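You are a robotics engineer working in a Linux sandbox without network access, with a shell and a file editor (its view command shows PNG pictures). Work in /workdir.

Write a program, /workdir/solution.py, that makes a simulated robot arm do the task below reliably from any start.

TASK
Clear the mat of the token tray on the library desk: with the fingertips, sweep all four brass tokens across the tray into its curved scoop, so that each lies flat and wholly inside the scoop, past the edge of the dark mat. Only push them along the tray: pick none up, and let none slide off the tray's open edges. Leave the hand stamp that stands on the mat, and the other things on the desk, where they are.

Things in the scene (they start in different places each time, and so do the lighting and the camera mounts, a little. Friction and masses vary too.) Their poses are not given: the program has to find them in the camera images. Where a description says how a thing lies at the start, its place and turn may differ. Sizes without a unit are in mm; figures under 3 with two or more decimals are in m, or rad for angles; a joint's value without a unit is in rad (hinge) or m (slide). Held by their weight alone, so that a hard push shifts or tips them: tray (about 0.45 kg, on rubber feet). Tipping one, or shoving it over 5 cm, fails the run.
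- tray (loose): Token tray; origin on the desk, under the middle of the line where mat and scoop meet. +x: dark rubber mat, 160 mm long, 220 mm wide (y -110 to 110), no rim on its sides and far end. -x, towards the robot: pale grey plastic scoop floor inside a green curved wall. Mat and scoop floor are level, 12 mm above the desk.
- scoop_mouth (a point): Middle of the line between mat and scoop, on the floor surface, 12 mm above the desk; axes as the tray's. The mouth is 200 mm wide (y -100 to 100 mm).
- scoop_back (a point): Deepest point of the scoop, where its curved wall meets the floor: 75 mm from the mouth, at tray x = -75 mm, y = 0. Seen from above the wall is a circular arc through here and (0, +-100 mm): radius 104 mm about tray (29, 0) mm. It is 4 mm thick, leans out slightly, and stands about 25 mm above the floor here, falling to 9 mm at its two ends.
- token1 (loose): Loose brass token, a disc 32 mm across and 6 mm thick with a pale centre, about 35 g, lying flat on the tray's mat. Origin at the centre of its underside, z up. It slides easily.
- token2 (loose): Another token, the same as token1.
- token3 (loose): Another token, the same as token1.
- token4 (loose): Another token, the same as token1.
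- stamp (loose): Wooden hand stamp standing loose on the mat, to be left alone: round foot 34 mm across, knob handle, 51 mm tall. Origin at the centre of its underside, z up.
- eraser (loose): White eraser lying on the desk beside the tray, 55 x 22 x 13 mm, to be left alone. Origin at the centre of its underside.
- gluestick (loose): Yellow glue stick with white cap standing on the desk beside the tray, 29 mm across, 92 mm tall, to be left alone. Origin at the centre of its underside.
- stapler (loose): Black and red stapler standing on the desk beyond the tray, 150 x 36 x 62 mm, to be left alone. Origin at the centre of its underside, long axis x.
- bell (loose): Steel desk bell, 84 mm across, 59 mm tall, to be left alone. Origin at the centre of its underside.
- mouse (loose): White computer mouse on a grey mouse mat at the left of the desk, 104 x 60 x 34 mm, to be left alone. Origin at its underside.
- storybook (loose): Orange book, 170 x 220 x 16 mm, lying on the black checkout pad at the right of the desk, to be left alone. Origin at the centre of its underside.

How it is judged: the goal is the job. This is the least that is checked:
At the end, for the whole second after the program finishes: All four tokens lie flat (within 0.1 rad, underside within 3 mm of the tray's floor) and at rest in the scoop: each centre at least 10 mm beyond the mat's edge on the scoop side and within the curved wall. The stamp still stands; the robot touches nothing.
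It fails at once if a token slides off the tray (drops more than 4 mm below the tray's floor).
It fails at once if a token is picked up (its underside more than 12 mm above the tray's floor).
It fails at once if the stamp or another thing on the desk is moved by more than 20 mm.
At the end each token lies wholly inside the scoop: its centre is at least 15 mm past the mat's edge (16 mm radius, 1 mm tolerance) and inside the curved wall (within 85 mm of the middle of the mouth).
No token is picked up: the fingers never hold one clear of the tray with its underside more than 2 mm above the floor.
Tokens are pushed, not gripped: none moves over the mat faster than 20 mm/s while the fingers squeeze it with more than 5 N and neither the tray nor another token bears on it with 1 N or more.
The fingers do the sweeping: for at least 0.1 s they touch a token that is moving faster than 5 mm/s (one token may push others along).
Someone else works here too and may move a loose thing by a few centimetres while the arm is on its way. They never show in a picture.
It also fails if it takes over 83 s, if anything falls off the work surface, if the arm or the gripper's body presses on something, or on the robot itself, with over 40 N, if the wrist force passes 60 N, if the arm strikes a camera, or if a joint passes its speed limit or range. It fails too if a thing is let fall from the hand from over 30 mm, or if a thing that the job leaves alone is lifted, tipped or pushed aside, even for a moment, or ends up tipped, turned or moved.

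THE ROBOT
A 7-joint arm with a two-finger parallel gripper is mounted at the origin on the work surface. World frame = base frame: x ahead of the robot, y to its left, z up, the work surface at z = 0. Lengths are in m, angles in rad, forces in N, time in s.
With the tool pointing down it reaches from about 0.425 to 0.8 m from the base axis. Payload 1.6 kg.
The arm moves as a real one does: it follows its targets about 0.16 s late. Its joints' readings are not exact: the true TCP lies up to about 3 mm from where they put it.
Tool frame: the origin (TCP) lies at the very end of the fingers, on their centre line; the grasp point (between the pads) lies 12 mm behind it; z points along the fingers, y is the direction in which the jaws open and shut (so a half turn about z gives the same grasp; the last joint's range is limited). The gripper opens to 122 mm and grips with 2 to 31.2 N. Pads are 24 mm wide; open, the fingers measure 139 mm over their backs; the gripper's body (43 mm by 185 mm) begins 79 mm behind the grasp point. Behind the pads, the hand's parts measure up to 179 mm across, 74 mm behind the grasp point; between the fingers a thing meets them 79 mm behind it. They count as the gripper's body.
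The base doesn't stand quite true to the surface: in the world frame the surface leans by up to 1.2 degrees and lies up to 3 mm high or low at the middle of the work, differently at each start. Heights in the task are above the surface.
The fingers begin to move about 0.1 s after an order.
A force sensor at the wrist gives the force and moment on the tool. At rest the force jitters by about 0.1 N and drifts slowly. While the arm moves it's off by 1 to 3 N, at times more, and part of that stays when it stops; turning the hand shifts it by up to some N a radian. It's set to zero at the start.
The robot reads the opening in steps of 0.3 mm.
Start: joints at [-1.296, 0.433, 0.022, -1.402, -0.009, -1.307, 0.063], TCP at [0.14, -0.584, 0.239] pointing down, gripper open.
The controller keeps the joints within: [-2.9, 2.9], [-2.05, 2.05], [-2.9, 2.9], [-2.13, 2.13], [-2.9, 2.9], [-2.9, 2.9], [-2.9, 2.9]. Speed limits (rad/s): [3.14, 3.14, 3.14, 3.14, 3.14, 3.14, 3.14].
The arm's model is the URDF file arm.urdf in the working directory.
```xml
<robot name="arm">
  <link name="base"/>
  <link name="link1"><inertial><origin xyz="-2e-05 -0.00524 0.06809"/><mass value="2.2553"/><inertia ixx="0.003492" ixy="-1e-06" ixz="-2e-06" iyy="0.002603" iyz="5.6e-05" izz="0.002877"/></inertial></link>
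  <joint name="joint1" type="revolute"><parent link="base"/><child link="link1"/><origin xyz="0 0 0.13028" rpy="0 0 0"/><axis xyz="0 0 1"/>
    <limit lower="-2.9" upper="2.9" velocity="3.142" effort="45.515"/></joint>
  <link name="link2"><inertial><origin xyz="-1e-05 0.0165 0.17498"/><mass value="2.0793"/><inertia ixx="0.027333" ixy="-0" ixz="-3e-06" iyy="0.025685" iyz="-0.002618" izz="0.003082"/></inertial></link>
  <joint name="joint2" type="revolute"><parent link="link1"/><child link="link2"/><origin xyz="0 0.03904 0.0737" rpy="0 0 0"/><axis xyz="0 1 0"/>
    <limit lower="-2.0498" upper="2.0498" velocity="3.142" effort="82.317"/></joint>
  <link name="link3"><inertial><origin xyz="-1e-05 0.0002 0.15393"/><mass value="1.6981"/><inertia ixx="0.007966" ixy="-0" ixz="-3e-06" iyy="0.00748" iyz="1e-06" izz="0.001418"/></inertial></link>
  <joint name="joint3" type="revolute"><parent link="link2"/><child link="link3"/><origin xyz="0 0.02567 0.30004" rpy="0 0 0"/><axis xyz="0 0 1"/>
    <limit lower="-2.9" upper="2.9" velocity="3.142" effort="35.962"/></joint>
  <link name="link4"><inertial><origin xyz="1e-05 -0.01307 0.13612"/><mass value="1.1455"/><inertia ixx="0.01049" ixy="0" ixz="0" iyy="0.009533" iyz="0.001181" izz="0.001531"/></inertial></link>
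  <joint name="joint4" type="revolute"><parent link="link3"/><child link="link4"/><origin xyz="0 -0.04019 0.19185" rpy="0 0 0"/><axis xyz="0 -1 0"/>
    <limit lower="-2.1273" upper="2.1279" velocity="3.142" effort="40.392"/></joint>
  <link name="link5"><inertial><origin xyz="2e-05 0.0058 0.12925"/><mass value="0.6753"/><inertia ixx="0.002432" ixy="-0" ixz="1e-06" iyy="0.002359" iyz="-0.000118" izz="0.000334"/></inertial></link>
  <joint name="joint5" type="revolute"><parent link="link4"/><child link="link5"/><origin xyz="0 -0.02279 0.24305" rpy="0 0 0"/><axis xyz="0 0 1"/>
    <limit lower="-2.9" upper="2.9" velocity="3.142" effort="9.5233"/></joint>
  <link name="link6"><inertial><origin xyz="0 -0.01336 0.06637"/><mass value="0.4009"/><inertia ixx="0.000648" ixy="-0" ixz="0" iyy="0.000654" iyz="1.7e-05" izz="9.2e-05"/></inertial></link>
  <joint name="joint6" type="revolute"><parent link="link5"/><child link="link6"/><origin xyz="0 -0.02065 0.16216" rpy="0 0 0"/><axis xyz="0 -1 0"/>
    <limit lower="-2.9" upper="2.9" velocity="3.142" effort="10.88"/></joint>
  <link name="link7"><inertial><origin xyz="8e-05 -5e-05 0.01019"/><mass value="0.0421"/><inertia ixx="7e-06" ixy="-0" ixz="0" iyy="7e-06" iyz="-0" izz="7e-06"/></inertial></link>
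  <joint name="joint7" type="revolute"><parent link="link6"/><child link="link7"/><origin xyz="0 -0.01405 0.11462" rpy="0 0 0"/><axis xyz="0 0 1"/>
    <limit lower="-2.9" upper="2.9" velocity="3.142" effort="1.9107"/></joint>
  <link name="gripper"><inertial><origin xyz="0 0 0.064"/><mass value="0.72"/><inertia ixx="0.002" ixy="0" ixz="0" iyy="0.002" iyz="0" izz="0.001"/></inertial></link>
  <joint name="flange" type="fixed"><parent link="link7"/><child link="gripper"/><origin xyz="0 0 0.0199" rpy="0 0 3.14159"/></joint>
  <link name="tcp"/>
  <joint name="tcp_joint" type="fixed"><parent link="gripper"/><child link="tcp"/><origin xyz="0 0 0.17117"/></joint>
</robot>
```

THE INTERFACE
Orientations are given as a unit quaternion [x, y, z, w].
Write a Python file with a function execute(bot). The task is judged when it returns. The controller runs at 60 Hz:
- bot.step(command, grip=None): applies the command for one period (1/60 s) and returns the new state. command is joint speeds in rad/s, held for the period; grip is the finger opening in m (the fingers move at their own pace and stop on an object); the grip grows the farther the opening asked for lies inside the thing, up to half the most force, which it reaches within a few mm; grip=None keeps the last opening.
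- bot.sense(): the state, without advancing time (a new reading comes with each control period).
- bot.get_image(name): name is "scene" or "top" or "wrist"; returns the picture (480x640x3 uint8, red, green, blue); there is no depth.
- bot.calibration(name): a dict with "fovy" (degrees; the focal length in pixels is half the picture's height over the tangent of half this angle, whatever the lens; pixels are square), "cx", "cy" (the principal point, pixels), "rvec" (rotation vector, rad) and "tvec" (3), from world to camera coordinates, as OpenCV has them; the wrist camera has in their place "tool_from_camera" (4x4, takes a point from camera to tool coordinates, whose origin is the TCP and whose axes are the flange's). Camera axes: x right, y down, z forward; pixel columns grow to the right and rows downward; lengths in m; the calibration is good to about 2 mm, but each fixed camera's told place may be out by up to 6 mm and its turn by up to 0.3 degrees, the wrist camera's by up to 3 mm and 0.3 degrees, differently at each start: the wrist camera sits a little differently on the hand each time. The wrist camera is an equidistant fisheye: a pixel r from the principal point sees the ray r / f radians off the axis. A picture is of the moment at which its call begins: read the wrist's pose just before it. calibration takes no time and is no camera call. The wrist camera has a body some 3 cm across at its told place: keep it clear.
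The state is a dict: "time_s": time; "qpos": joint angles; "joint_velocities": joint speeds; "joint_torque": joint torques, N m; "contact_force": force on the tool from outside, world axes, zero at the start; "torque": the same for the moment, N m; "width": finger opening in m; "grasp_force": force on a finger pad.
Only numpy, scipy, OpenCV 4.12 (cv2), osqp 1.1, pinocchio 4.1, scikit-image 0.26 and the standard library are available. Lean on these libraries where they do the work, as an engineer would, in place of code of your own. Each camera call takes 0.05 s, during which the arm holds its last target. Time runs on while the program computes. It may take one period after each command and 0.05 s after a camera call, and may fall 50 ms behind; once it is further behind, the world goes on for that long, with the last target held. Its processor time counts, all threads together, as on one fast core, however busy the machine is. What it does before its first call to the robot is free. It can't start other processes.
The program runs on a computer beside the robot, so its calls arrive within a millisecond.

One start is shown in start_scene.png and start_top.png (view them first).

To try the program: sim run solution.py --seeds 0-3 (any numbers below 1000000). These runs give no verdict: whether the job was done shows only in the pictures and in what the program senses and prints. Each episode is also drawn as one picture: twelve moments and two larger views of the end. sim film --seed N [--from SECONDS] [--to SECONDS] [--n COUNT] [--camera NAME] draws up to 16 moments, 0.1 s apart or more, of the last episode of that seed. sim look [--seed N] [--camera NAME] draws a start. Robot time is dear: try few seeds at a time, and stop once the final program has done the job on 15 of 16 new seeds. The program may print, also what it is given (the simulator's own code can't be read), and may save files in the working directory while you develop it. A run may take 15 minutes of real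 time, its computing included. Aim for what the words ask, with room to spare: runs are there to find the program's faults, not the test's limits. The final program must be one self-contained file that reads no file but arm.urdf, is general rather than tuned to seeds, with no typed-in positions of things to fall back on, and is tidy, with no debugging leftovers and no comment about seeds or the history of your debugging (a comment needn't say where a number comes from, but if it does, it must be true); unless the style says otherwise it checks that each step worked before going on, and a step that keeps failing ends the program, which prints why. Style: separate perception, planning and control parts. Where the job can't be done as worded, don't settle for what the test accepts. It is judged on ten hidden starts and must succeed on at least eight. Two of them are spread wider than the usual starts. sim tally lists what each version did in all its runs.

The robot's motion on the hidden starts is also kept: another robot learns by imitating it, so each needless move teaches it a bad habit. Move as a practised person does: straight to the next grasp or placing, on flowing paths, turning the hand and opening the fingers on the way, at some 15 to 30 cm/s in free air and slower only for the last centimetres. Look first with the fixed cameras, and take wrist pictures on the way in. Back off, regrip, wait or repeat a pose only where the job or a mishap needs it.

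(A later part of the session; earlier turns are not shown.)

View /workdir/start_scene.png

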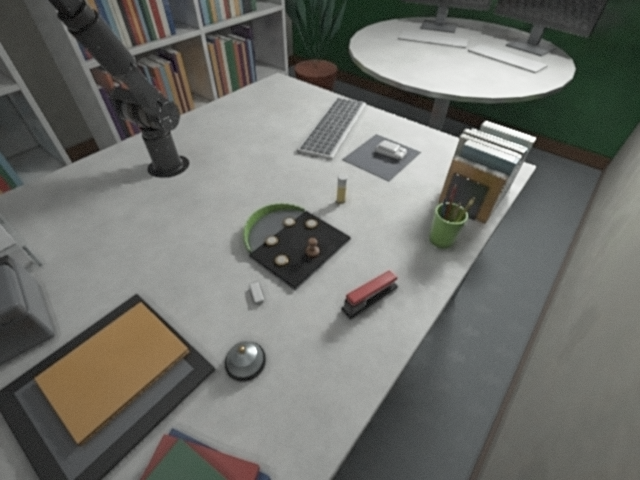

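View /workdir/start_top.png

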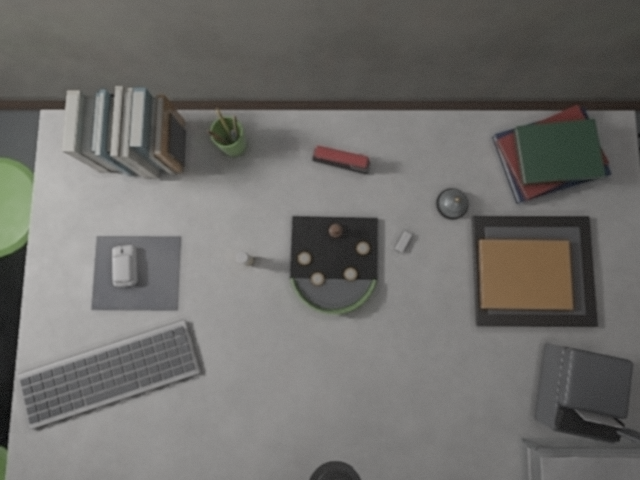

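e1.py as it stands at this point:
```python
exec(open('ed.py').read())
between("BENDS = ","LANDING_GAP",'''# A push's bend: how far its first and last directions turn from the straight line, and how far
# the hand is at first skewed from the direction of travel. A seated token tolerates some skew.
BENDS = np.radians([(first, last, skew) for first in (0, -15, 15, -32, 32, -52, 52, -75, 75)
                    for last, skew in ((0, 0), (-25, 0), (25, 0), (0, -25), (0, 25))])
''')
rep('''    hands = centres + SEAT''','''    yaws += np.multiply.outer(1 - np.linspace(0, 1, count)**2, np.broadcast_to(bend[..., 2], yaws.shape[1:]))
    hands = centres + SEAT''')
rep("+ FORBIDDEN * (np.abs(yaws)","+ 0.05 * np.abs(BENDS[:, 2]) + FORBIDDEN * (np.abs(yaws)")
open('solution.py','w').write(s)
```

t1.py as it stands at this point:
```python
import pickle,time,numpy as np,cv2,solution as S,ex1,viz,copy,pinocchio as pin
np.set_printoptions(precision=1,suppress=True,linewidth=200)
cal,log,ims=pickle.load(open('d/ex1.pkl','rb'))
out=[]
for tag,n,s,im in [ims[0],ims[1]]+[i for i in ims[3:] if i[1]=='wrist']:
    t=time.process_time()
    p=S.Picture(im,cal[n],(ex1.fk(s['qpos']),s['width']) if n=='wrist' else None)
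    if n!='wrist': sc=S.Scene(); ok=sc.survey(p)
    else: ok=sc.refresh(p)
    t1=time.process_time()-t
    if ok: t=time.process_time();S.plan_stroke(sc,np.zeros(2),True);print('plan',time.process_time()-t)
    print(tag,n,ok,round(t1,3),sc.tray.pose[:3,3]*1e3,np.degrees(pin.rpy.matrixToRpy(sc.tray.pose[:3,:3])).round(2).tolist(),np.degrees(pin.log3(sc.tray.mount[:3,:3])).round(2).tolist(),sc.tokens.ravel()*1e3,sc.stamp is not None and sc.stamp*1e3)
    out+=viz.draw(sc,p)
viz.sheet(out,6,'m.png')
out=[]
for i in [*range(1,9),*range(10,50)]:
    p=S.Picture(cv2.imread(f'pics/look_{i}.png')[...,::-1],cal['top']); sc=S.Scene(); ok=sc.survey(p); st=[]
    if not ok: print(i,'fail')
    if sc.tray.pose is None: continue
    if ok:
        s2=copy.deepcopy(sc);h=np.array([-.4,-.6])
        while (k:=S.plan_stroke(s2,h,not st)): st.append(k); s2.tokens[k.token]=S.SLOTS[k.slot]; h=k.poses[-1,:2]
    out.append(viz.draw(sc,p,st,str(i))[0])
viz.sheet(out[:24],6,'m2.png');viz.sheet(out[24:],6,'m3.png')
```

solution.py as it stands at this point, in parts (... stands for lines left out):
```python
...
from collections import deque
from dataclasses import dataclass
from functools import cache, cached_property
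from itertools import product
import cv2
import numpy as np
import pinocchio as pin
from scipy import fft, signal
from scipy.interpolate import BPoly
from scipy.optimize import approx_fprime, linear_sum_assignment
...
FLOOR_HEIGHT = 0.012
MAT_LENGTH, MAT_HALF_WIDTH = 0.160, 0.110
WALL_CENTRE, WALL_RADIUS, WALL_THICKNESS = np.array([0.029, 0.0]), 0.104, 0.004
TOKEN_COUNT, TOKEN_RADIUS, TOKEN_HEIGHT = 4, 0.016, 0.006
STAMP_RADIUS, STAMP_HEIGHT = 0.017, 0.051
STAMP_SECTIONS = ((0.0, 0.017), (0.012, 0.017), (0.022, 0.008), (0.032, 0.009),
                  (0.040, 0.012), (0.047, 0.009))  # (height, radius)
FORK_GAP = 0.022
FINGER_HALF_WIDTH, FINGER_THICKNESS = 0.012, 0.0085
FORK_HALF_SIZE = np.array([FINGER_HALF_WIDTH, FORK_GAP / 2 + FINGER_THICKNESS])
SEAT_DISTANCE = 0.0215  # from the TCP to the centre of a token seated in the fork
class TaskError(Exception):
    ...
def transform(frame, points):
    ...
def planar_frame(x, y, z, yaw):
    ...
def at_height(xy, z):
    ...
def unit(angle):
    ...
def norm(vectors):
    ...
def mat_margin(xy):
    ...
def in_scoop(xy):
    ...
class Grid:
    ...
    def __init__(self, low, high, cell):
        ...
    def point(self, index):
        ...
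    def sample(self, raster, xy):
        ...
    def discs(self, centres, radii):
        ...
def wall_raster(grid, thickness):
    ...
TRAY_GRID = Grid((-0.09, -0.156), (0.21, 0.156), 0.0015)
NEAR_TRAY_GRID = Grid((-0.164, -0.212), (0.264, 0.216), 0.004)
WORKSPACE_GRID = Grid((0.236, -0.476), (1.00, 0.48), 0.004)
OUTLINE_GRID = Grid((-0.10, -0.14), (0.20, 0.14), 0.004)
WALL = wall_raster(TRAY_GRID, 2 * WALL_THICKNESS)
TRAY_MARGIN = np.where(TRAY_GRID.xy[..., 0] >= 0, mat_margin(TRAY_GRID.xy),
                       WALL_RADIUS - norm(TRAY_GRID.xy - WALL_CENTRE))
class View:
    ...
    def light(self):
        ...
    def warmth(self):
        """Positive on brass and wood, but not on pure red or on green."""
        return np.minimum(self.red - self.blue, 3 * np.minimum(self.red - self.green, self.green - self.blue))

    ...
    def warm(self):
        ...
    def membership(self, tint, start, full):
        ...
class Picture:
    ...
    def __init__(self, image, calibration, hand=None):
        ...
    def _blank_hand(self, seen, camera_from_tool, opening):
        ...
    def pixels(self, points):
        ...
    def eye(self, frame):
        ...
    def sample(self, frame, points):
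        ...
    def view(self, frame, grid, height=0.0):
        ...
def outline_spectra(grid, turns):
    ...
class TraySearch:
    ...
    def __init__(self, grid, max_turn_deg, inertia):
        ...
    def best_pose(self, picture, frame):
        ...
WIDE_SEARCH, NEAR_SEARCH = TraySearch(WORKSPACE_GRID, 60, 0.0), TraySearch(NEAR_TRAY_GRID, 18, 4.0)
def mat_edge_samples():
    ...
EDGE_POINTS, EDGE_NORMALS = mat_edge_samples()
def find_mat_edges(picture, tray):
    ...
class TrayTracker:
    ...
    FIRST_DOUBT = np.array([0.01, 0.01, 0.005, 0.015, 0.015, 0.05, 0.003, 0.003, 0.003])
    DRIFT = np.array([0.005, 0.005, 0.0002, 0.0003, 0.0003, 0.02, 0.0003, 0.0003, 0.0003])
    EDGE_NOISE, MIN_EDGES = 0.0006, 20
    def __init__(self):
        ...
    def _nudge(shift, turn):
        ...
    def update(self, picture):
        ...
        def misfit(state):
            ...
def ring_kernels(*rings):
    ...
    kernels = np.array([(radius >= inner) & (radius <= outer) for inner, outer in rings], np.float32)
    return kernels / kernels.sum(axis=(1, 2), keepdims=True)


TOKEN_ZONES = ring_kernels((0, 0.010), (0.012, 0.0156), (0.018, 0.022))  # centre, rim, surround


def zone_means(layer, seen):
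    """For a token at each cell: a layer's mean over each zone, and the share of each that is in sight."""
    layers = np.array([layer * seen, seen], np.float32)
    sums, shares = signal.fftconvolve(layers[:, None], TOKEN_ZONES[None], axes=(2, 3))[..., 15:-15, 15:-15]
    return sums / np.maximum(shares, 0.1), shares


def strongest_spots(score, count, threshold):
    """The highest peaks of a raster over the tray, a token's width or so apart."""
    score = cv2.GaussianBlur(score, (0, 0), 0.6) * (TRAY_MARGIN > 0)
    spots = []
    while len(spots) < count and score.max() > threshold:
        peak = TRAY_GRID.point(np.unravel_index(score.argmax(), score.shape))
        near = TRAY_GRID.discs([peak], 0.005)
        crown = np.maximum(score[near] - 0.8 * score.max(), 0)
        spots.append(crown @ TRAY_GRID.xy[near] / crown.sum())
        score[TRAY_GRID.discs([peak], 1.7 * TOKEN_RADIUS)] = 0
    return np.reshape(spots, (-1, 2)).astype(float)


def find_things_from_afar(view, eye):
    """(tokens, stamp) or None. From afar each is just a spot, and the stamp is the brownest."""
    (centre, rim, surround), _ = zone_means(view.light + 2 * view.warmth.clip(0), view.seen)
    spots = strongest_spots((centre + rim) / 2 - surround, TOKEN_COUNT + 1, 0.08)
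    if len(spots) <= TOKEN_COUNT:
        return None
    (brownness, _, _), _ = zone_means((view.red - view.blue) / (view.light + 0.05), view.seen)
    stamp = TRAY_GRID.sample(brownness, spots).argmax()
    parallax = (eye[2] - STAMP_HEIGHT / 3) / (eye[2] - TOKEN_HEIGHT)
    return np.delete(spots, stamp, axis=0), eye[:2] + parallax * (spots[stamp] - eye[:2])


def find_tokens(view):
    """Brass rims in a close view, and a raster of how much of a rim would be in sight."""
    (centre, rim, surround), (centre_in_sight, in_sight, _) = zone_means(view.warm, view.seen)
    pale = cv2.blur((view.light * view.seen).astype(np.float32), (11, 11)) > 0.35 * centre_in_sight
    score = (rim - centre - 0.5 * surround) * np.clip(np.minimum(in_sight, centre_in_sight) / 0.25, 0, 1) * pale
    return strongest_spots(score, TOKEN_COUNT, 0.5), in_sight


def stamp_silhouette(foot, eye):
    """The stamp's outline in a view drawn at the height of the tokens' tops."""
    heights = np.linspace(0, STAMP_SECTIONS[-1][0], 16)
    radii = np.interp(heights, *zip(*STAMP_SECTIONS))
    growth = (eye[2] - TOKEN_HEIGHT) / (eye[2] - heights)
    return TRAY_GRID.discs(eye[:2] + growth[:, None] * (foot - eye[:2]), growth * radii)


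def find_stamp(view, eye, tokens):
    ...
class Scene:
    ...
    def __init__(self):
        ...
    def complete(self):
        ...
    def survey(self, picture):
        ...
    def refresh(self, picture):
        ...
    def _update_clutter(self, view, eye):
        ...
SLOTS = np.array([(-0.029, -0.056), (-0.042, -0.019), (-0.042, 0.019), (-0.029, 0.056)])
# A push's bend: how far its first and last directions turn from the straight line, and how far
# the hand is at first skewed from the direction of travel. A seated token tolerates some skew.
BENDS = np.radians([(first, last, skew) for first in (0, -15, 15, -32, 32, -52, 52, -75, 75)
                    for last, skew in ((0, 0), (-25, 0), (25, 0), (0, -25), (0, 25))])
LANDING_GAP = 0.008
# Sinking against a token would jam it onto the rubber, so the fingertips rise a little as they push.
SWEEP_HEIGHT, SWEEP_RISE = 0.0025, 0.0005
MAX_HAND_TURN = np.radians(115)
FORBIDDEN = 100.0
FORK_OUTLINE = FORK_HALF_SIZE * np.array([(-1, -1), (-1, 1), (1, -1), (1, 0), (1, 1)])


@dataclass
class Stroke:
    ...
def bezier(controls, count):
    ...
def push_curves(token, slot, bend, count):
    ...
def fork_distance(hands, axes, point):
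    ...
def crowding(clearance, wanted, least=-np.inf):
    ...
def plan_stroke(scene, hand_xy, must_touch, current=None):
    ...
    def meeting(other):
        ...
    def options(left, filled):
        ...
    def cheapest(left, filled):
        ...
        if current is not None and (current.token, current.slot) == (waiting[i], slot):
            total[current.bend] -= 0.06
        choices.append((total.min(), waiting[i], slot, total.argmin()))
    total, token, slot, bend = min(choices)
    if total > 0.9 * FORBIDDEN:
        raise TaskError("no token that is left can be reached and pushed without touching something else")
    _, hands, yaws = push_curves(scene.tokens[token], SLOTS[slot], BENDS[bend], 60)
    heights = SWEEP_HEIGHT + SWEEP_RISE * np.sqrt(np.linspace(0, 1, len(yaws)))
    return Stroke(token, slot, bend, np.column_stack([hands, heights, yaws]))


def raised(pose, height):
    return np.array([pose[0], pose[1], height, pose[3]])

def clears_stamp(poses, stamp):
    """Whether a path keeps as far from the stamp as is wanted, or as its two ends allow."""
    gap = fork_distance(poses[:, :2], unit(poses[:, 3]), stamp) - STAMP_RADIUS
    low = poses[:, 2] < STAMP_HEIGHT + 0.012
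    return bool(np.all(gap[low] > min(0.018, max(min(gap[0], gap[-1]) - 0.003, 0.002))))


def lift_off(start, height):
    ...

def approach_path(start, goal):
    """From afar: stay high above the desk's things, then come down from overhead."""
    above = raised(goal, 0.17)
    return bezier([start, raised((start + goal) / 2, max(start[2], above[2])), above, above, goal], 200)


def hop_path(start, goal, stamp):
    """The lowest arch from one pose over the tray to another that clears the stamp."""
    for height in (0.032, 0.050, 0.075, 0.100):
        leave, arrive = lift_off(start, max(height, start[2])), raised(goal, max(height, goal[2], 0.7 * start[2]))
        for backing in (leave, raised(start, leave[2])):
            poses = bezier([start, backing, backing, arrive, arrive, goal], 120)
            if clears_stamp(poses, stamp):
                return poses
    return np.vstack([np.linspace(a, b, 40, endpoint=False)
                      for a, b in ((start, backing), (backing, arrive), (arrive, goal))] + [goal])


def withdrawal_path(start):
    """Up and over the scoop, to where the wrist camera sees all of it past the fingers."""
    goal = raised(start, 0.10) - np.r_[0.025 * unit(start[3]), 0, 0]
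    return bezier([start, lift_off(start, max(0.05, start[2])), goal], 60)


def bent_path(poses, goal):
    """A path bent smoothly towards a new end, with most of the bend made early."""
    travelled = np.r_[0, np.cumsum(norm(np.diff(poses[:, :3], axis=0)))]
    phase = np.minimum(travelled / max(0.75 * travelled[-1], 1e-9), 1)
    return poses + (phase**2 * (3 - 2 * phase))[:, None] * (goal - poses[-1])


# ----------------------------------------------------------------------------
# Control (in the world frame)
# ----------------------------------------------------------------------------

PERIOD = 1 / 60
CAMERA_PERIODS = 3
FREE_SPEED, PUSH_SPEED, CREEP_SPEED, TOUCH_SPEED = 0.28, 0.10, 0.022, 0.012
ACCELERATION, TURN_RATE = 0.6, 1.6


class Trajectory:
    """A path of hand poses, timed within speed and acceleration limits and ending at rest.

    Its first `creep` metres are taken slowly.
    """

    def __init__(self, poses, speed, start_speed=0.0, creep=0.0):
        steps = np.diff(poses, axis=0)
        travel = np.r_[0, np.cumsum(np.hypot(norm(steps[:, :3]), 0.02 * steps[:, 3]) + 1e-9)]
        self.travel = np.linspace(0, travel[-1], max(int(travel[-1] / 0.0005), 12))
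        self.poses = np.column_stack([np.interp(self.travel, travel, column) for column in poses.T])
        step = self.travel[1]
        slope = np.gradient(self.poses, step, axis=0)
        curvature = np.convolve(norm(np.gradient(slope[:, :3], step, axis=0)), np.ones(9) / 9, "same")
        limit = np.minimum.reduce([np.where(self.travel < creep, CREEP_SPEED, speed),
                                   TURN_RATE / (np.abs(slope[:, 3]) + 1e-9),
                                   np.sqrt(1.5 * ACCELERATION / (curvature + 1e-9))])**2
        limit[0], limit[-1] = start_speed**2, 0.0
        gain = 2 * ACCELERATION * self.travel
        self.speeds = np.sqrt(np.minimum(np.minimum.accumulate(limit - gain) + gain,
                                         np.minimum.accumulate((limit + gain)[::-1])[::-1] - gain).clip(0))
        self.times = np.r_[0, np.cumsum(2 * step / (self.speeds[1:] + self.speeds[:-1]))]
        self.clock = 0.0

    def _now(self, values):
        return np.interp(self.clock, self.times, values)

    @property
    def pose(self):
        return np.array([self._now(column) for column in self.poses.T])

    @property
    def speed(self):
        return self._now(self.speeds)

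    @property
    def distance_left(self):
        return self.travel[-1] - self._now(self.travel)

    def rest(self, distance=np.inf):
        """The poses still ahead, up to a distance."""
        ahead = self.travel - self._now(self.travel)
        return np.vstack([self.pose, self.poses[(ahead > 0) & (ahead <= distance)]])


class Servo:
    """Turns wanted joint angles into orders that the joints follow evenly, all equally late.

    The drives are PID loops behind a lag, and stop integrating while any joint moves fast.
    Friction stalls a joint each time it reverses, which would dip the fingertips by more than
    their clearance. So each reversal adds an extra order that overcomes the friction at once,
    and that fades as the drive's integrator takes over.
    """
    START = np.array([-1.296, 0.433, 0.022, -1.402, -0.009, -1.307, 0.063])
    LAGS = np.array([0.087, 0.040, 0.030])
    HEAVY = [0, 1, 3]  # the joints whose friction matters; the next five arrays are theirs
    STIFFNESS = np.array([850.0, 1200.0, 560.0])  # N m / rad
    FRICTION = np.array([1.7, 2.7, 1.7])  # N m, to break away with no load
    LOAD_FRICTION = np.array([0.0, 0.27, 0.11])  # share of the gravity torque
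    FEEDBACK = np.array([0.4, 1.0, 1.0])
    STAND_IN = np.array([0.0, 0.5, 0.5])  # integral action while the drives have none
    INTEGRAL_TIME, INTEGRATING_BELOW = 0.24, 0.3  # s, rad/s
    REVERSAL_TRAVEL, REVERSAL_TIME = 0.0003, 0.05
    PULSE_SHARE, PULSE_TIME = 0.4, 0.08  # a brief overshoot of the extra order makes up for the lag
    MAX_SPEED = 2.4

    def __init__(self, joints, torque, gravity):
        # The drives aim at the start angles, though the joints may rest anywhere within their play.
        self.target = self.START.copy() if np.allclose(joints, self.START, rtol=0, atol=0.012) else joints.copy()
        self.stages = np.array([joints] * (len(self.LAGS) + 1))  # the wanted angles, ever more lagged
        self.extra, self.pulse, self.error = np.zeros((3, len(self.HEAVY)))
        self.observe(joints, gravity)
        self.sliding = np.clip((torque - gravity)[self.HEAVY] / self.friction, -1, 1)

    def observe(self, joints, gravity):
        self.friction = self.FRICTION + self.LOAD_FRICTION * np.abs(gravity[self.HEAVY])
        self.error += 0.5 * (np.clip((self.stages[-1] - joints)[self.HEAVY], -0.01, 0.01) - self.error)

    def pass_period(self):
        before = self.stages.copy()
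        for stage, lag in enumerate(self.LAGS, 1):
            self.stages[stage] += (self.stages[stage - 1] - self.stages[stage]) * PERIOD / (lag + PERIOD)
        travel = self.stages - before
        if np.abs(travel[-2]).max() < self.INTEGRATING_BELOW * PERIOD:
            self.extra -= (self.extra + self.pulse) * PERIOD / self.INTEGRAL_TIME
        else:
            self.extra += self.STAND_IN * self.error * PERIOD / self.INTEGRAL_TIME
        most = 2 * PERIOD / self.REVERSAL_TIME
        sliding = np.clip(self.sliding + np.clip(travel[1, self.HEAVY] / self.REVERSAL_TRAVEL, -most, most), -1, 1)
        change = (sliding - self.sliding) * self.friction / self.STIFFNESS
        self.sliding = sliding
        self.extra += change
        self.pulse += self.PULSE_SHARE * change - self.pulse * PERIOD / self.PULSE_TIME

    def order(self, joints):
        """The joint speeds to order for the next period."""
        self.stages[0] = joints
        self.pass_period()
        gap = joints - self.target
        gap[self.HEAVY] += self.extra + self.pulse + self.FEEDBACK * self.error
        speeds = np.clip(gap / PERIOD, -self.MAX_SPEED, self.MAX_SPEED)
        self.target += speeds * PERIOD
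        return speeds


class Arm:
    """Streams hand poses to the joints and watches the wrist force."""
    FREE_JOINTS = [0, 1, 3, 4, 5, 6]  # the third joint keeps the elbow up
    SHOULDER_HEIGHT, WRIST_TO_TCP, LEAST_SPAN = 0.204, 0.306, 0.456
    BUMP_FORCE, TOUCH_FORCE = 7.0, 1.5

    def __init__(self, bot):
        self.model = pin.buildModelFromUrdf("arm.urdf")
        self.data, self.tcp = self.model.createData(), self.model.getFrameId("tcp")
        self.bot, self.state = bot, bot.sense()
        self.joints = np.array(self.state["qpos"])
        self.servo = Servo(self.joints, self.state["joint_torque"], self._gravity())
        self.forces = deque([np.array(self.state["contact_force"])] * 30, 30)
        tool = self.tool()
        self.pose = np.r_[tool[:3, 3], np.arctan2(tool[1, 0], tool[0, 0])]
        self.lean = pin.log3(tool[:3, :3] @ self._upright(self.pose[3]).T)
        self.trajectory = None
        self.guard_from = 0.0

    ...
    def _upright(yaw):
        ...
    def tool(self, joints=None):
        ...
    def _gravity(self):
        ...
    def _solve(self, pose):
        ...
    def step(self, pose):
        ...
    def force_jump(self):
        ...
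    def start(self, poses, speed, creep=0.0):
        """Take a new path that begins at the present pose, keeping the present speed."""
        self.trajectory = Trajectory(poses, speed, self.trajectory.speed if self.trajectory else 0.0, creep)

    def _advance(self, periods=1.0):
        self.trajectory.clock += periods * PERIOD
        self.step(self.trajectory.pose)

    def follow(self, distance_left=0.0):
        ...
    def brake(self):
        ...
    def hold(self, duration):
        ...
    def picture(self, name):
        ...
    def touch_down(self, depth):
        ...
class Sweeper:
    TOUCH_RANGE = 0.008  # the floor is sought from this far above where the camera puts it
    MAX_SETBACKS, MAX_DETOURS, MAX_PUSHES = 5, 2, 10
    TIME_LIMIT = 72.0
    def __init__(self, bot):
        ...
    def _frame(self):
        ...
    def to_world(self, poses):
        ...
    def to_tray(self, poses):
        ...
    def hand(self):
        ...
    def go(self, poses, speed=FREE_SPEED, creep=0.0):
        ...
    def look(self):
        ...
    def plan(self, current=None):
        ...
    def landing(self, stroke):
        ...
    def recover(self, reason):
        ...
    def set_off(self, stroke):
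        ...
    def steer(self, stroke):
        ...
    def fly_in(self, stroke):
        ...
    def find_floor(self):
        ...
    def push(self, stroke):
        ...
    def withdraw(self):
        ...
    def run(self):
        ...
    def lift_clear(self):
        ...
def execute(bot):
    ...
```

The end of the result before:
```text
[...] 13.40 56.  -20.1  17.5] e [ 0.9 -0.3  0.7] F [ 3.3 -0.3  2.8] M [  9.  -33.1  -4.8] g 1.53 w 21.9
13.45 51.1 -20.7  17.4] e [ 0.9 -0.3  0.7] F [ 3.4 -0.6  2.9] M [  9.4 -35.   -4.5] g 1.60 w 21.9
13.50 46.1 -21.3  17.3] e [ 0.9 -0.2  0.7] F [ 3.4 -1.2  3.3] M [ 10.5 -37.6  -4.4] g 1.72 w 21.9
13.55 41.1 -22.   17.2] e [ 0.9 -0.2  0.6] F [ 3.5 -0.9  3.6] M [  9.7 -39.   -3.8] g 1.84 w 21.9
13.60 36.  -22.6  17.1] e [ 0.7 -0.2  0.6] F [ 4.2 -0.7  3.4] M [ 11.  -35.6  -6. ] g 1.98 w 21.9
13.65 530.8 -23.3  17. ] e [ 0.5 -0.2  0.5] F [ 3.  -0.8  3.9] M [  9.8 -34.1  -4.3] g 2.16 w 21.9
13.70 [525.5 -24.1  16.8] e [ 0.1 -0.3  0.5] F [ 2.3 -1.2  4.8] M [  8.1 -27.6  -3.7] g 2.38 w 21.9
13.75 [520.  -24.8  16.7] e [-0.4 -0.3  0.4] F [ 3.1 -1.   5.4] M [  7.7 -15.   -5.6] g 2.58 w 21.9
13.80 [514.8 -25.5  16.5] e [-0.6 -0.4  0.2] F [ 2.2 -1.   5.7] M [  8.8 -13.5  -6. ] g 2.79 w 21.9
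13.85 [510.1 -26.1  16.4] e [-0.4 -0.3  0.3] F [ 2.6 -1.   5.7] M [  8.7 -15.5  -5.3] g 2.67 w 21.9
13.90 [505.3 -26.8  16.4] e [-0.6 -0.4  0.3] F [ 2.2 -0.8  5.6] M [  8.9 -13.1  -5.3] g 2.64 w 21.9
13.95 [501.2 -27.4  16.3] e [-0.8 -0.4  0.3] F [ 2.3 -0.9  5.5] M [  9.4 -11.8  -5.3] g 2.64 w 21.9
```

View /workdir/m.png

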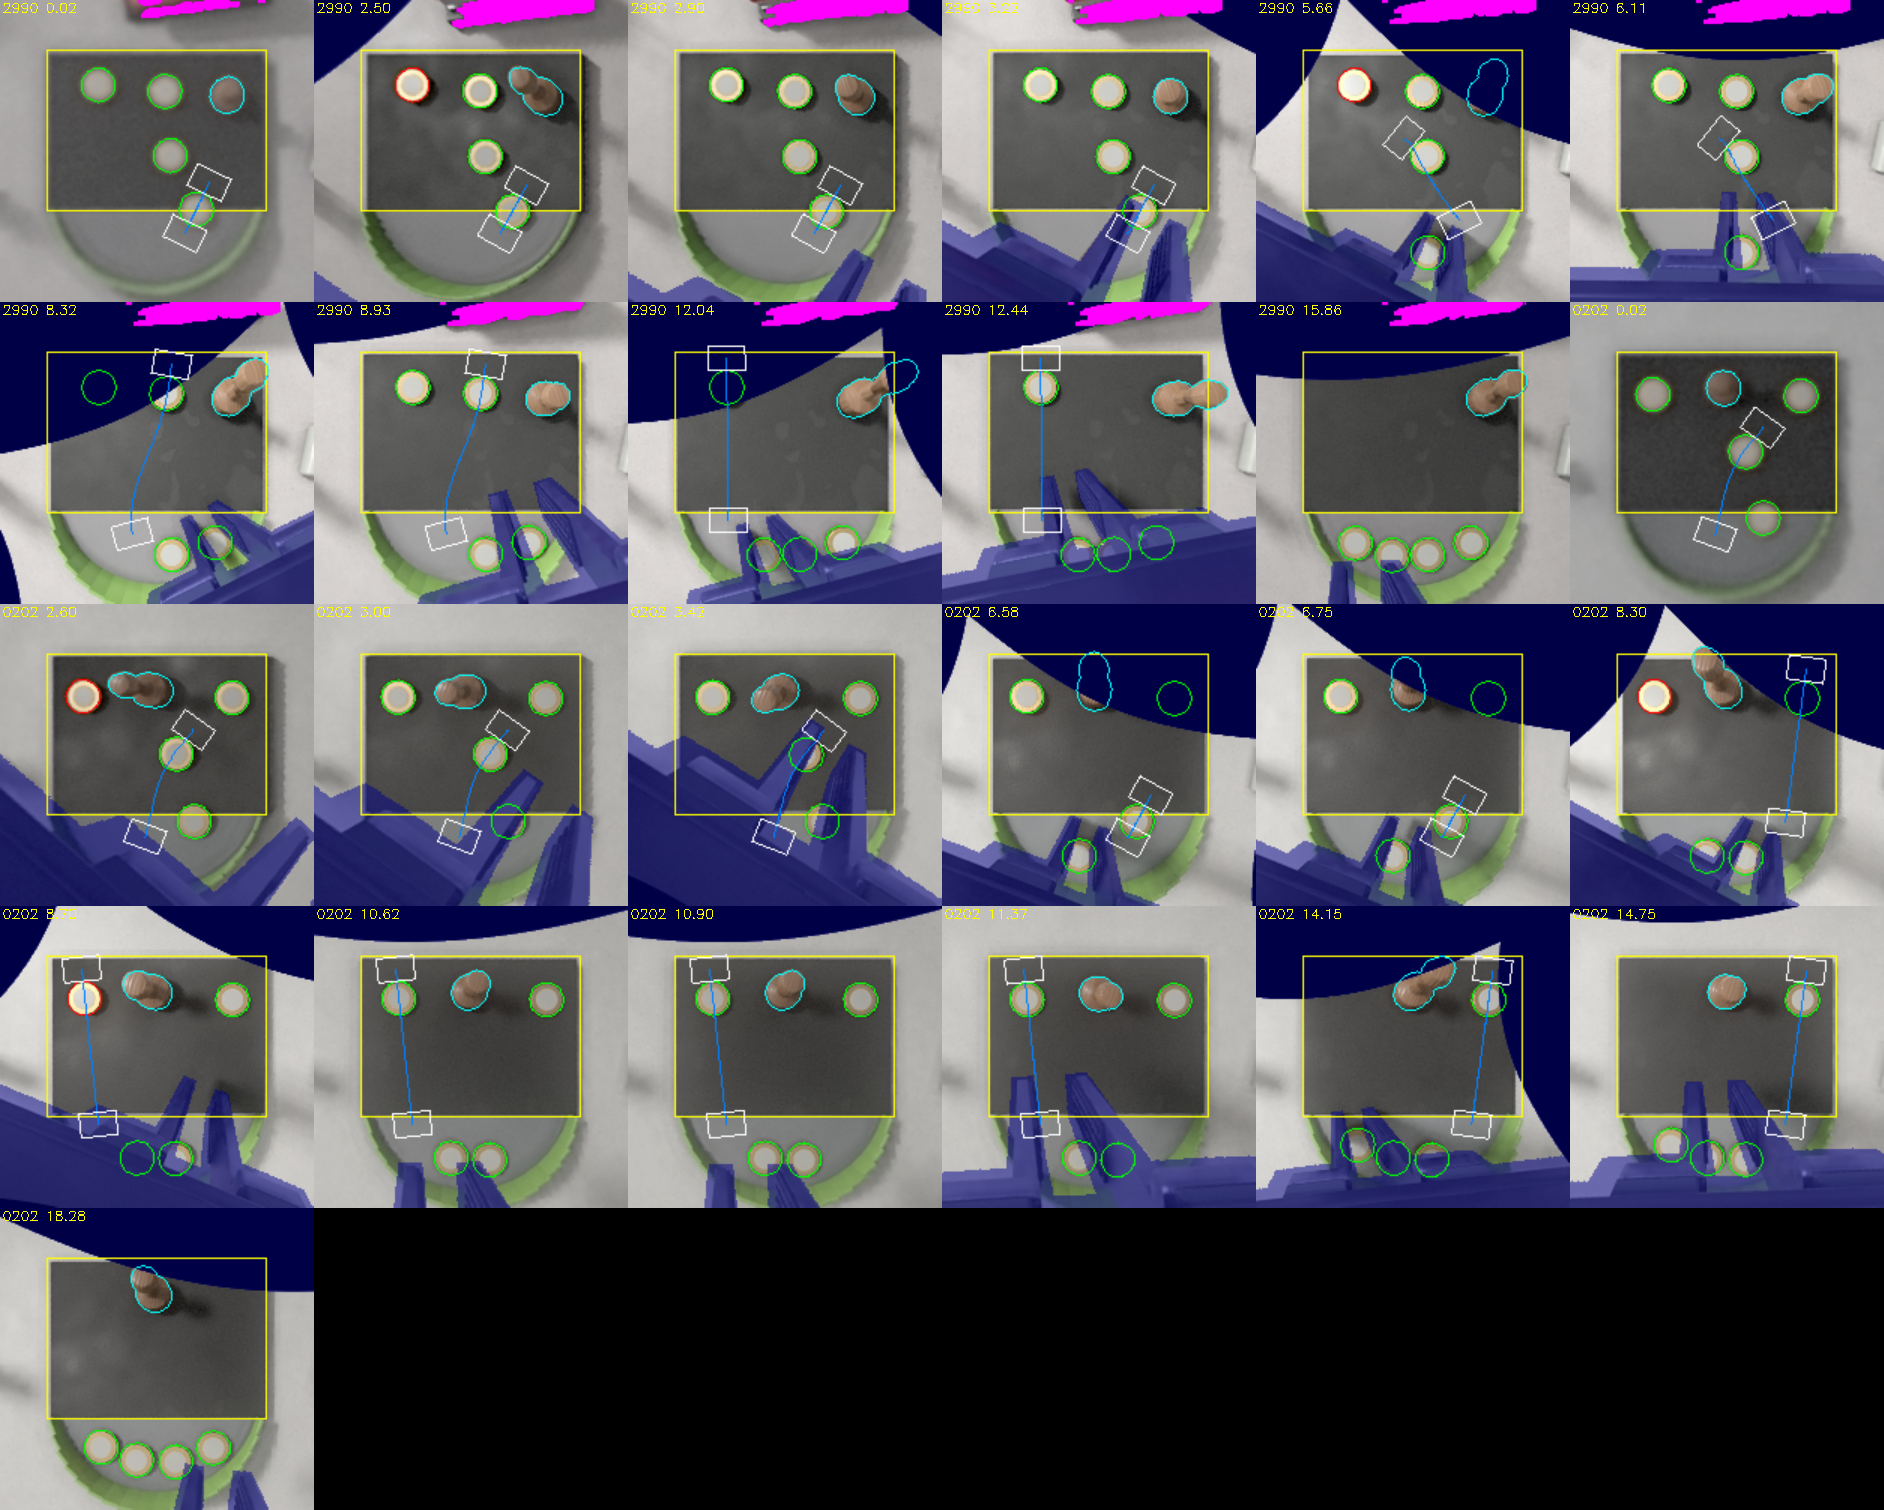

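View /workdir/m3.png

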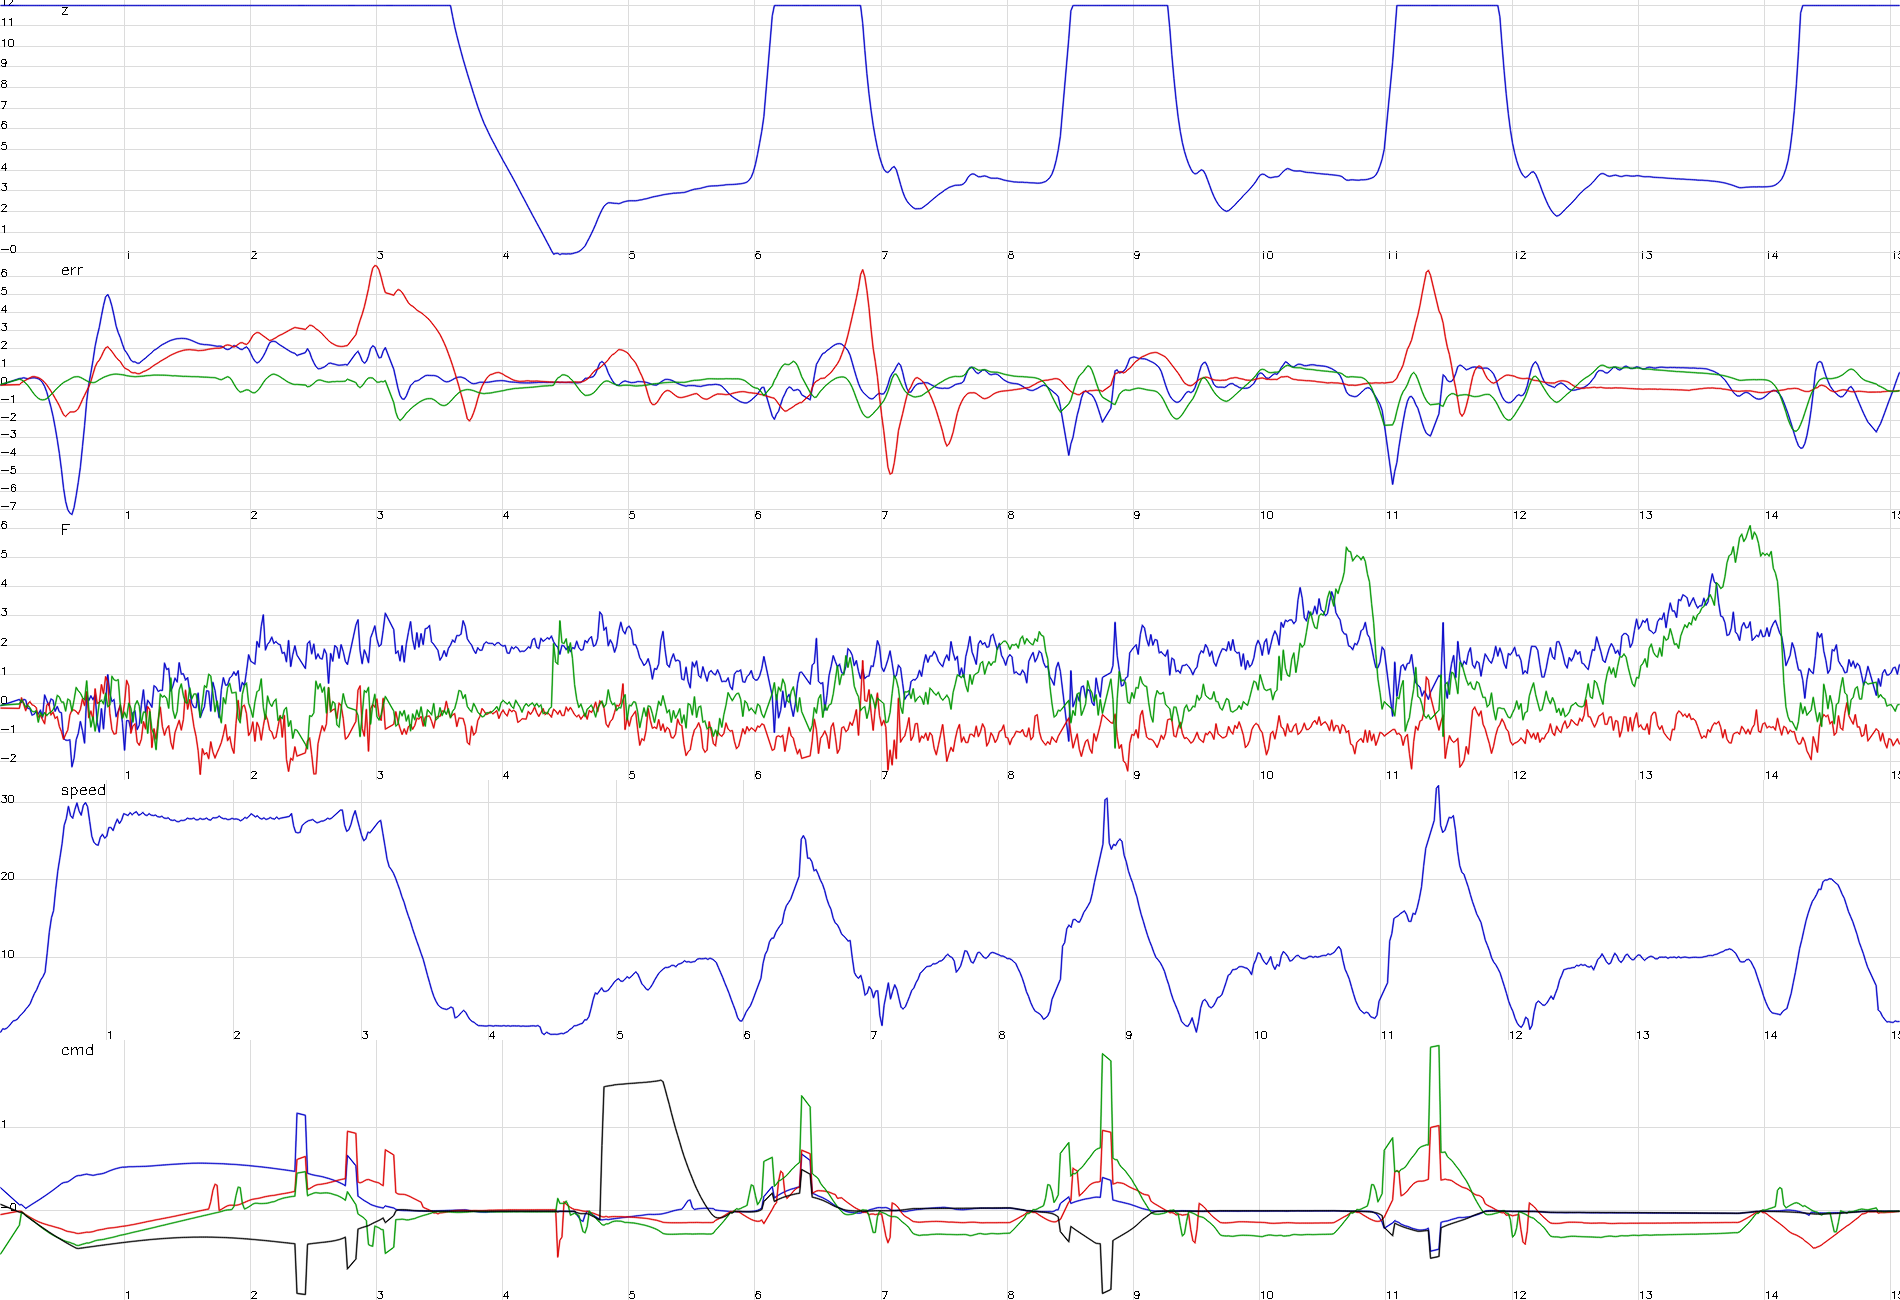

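```bash
cd /workdir; cat > e1.py <<'E'
exec(open('ed.py').read())
rep("        return np.minimum(self.red - self.blue, 3 * np.minimum(self.red - self.green, self.green - self.blue))",
"        return np.minimum(self.red - self.blue - 3 * np.maximum(self.green - self.red, 0), 3 * (self.green - self.blue))")
between('    """Brass rims in a close view',"def stamp_silhouette",'''    """Tokens in a close view, and a raster of how much of a token's rim would be in sight.

    A token shows as a brass rim round a pale centre or, in glare, as a bright disc on the mat.
    """
    ((centre, rim, surround), light), (centre_in_sight, in_sight, _) = zone_means([view.warm, view.light], view.seen)
    ring = (rim - 0.5 * surround) * np.clip(np.minimum(in_sight, centre_in_sight) / 0.25, 0, 1) * (light[0] > 0.35)
    disc = (np.minimum(light[0], light[1]) - light[2]) * (in_sight > 0.8)
    return strongest_spots(np.maximum(ring, disc) - centre, TOKEN_COUNT, 0.5), in_sight


''')
between("def zone_means","def strongest_spots",'''def zone_means(layers, seen):
    """For a token at each cell: each layer's mean over each zone, and the share of each zone in sight."""
    stack = np.array([*layers, np.ones_like(seen)], np.float32) * seen
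    sums = signal.fftconvolve(stack[:, None], TOKEN_ZONES[None], axes=(2, 3))[..., 15:-15, 15:-15]
    return sums[:-1] / np.maximum(sums[-1], 0.1), sums[-1]


''')
between("    (centre, rim, surround), _ = zone_means(view.light","    stamp = TRAY_GRID.sample(brown",'''    layers = [view.light + 2 * view.warmth.clip(0), (view.red - view.blue) / (view.light + 0.05)]
    ((centre, rim, surround), (brownness, _, _)), _ = zone_means(layers, view.seen)
    spots = strongest_spots((centre + rim) / 2 - surround, TOKEN_COUNT + 1, 0.08)
    if len(spots) <= TOKEN_COUNT:
        return None
''')
rep("SWEEP_HEIGHT, SWEEP_RISE = 0.0025, 0.0005","SWEEP_HEIGHT, SWEEP_RISE = 0.0020, 0.0009")
rep("SWEEP_RISE * np.sqrt(np.linspace(0, 1, len(yaws)))","np.linspace(0, SWEEP_RISE, len(yaws))")
rep("np.array([1.7, 2.7, 1.7])  # N m, to break away with no load","np.array([1.7, 2.5, 1.6])  # N m, with no load")
rep("[0.0, 0.27, 0.11]","[0.0, 0.25, 0.11]")
rep("PULSE_SHARE, PULSE_TIME = 0.4, 0.08","PULSE_SHARE, PULSE_TIME = 0.55, 0.08")
between("def hop_path","def withdrawal_path",'''def hop_path(start, goal, stamp):
    """The lowest arch from one pose over the tray to another that clears the stamp."""
    line = (goal - start)[:2]
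    aside = np.array([-line[1], line[0]]) / max(norm(line), 1e-9)
    aside = np.r_[-np.copysign(1, aside @ (stamp - start[:2])) * aside, 0, 0]
    for height, swerve in ((0.032, 0), (0.032, 0.02), (0.032, 0.05), (0.075, 0), (0.100, 0)):
        leave, arrive = lift_off(start, max(height, start[2])), raised(goal, max(height, goal[2], 0.7 * start[2]))
        poses = bezier([start, leave, leave + 0.5 * swerve * aside, arrive + swerve * aside, arrive, goal], 120)
        if clears_stamp(poses, stamp):
            return poses
    corners = [start, raised(start, leave[2]), arrive, goal]
    return np.vstack([np.linspace(a, b, 40) for a, b in zip(corners, corners[1:])])


''')
rep("min(0.018, max(","min(0.017, max(")
rep('''        self.step(self.trajectory.pose)
''','''        # A squeeze on the pads means that a seated token is being pressed down: ease upwards.
        squeeze = np.clip(self.state["grasp_force"] - self.EASY_SQUEEZE, 0, 1)
        self.ease = min(self.ease + squeeze * self.EASE_SPEED * PERIOD, self.MAX_EASE)
        self.step(self.trajectory.pose + (0, 0, self.ease, 0))
''')
rep('''        self.trajectory = Trajectory(poses''','''        self.ease = 0.0
        self.trajectory = Trajectory(poses''')
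rep("        self.guard_from = 0.0\n","        self.guard_from = self.ease = 0.0\n")
rep("    BUMP_FORCE, TOUCH_FORCE = 7.0, 1.5\n","    BUMP_FORCE, TOUCH_FORCE = 7.0, 1.5\n    EASY_SQUEEZE, EASE_SPEED, MAX_EASE = 0.35, 0.003, 0.001\n")
open('solution.py','w').write(s)
E
python3 e1.py; python3 t1.py | grep -c fail; python3 rp.py $(ls d/r?????.pkl | cut -c4-8) | grep -E "==|False"
cat > iD.py <<'E'
_run=Sweeper.run
def run(s):
    poses=[]; _push=s.push
    def push(st): poses.append(s._frame()[0]); return _push(st)
    s.push=push
    _run(s); out=[]
    for xy in ((-.015,0),(.015,.075),(.015,-.075),(.135,.07),(.135,-.07),(.135,0)):
        if norm(np.array(xy)-s.scene.stamp)<.06: continue
        s.go(hop_path(s.hand,np.r_[xy,.005,0],s.scene.stamp)); s.arm.follow(); c=s.arm.touch_down(.012)
        print(xy,[round(1e3*float(transform(np.linalg.inv(f),c)[2]),1) for f in poses])
    s.lift_clear()
Sweeper.run=run
E
cat solution.py iD.py hook.py > inj.py; for k in 12 25 4; do sim run inj.py --seeds $k | tee d/last.txt; python3 rp.py $(grep ' rec ' d/last.txt | awk '{print $2}') ; done
```

```text
0
== 02026
== 05923
== 22480
== 28412
== 29909
 8.32 wrist True False hand [ -8.  -46.9   6.9] tray [566.    4.6  14.3] [-0.27, 0.5, -6.38] tok [ 54.1 -14.9 -30.1 -58.9 119.1  -9.9 -42.  -15.1] st [115.6 -73.9] mv [3.1 1.7 1. ]
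== 51411
== 56776
== 59561
== 69000
== 69764
== 88402
== 97053
seed 12: ran (25.58 s, 0.3 s of it while the program computed)
  peaks (forces smoothed over 0.04 s; joint_speed as a share of its limit): {'wrist_N': 5.56, 'joint_speed': 0.49}
  printed:
    (-0.015, 0) [4.7, 5.0, 5.0, 5.0]
    (0.015, 0.075) [-0.8, -0.6, -0.5, -0.4]
    (0.015, -0.075) [0.1, 0.2, 0.2, 0.1]
    (0.135, 0.07) [-0.7, -0.8, -0.7, -0.5]
    (0.135, 0) [-0.3, -0.5, -0.4, -0.3]
    All four tokens are in the scoop.
    rec 69000
seed 12 drawn, picture: /workdir/pics/film_19_12.png
1 run
== 69000
stalls [(0.02, 0.23), (2.45, 0.12)] t0 0.02 floor -1.4 final [-26.3  56.1 -41.3 -18.2 -39.7  18.8 -27.2 -54.7]
plans [(3, 0, 24), (3, 0, 24), (3, 0, 24), (3, 0, 24), (2, 2, 0), (2, 2, 0), (2, 2, 0), (0, 3, 0), (0, 3, 0), (0, 3, 0), (1, 1, 0), (1, 1, 0), (1, 1, 0)]
  push 4.57-5.95 z 1.7..3.4 Fptp [1.8 2.  1.8] grasp 0.3 lat 1.2
  push 7.00-8.30 z 1.5..3.1 Fptp [1.7 2.  1.5] grasp 0.1 lat 6.8
  push 9.43-10.87 z 1.3..3.2 Fptp [1.5 1.3 1.5] grasp 0.2 lat 2.1
  push 12.07-14.10 z 0.9..3.0 Fptp [1.6 1.8 1.8] grasp 0.2 lat 2.4
seed 25: ran (25.01 s, 0.23 s of it while the program computed)
  peaks (forces smoothed over 0.04 s; joint_speed as a share of its limit): {'wrist_N': 9.94, 'joint_speed': 0.55}
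  printed:
    (-0.015, 0) [5.8, 5.7, 5.6, 5.5]
    (0.015, 0.075) [0.1, 0.0, -0.1, -0.2]
    (0.015, -0.075) [0.1, 0.0, 0.0, 0.0]
    (0.135, 0.07) [-1.1, -1.1, -1.0, -0.9]
    (0.135, 0) [-1.0, -0.9, -0.7, -0.6]
    All four tokens are in the scoop.
    rec 29909
seed 25 drawn, picture: /workdir/pics/film_20_25.png
1 run
== 29909
 2.47 wrist True True hand [ -80.  -203.1  178.2] tray [570.4   5.7  14.7] [-0.4, 0.28, -6.34] tok [ 54.2 -14.5 125.9  58.6 119.9  -9.3  -0.9 -41.6] st [113.9 -72.1] mv [ 2.9  2.2 12.4]
stalls [(0.02, 0.23), (3.18, 0.12)] t0 0.02 floor 0.3 final [-30.6 -58.2 -30.5  57.5 -43.1  20.2 -42.2 -15.2]
plans [(3, 1, 0), (3, 1, 0), (3, 1, 0), (3, 1, 0), (0, 0, 4), (0, 0, 4), (0, 0, 4), (2, 2, 2), (2, 2, 2), (2, 2, 2), (1, 3, 0), (1, 3, 0), (1, 3, 0)]
  push 4.51-5.41 z 1.6..3.3 Fptp [1.3 1.4 1.5] grasp 0.0 lat 2.3
  push 6.76-8.07 z 1.0..3.2 Fptp [2.2 2.3 2. ] grasp 0.2 lat 4.3
  push 9.28-11.36 z 0.8..3.4 Fptp [2.1 1.4 2.1] grasp 0.2 lat 2.9
  push 12.61-14.56 z 0.8..3.3 Fptp [1.4 1.5 1.7] grasp 0.3 lat 2.2
seed 4: ran (24.85 s, 0.32 s of it while the program computed)
  peaks (forces smoothed over 0.04 s; joint_speed as a share of its limit): {'wrist_N': 5.5, 'joint_speed': 0.35}
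  printed:
    (-0.015, 0) [5.0, 5.0, 5.1, 5.1]
    (0.015, 0.075) [-0.8, -0.8, -0.6, -0.6]
    (0.015, -0.075) [0.4, 0.4, 0.3, 0.2]
    (0.135, 0.07) [-1.0, -1.1, -0.9, -0.8]
    (0.135, 0) [-0.4, -0.5, -0.5, -0.4]
    All four tokens are in the scoop.
    rec 22480
seed 4 drawn, picture: /workdir/pics/film_21_4.png
1 run
== 22480
 2.73 wrist True True hand [ -29.  -198.8  177.9] tray [570.8  43.8  14. ] [-0.26, 0.32, -19.43] tok [100.1   5.8  94.7  72.1   8.6  40.4   1.6 -25.9] st [115.4 -70.7] mv [2.4 4.3 9.6]
stalls [(0.02, 0.33), (3.12, 0.12)] t0 0.02 floor 2.8 final [-27.8 -56.2 -28.3  56.8 -40.2  17.6 -41.5 -18.5]
plans [(3, 1, 0), (3, 1, 0), (3, 1, 0), (3, 1, 0), (2, 2, 0), (2, 2, 0), (2, 2, 0), (0, 0, 0), (0, 0, 0), (0, 0, 0), (1, 3, 0), (1, 3, 0), (1, 3, 0)]
  push 4.53-5.40 z 1.4..3.6 Fptp [1.7 1.6 1. ] grasp 0.1 lat 4.5
  push 6.42-7.37 z 1.2..3.4 Fptp [1.2 1.  1.1] grasp 0.2 lat 2.9
  push 8.53-10.37 z 0.7..3.1 Fptp [2.3 1.8 1.5] grasp 0.2 lat 5.0
  push 11.63-13.28 z 0.8..3.3 Fptp [1.6 1.6 1.5] grasp 0.2 lat 7.5
```

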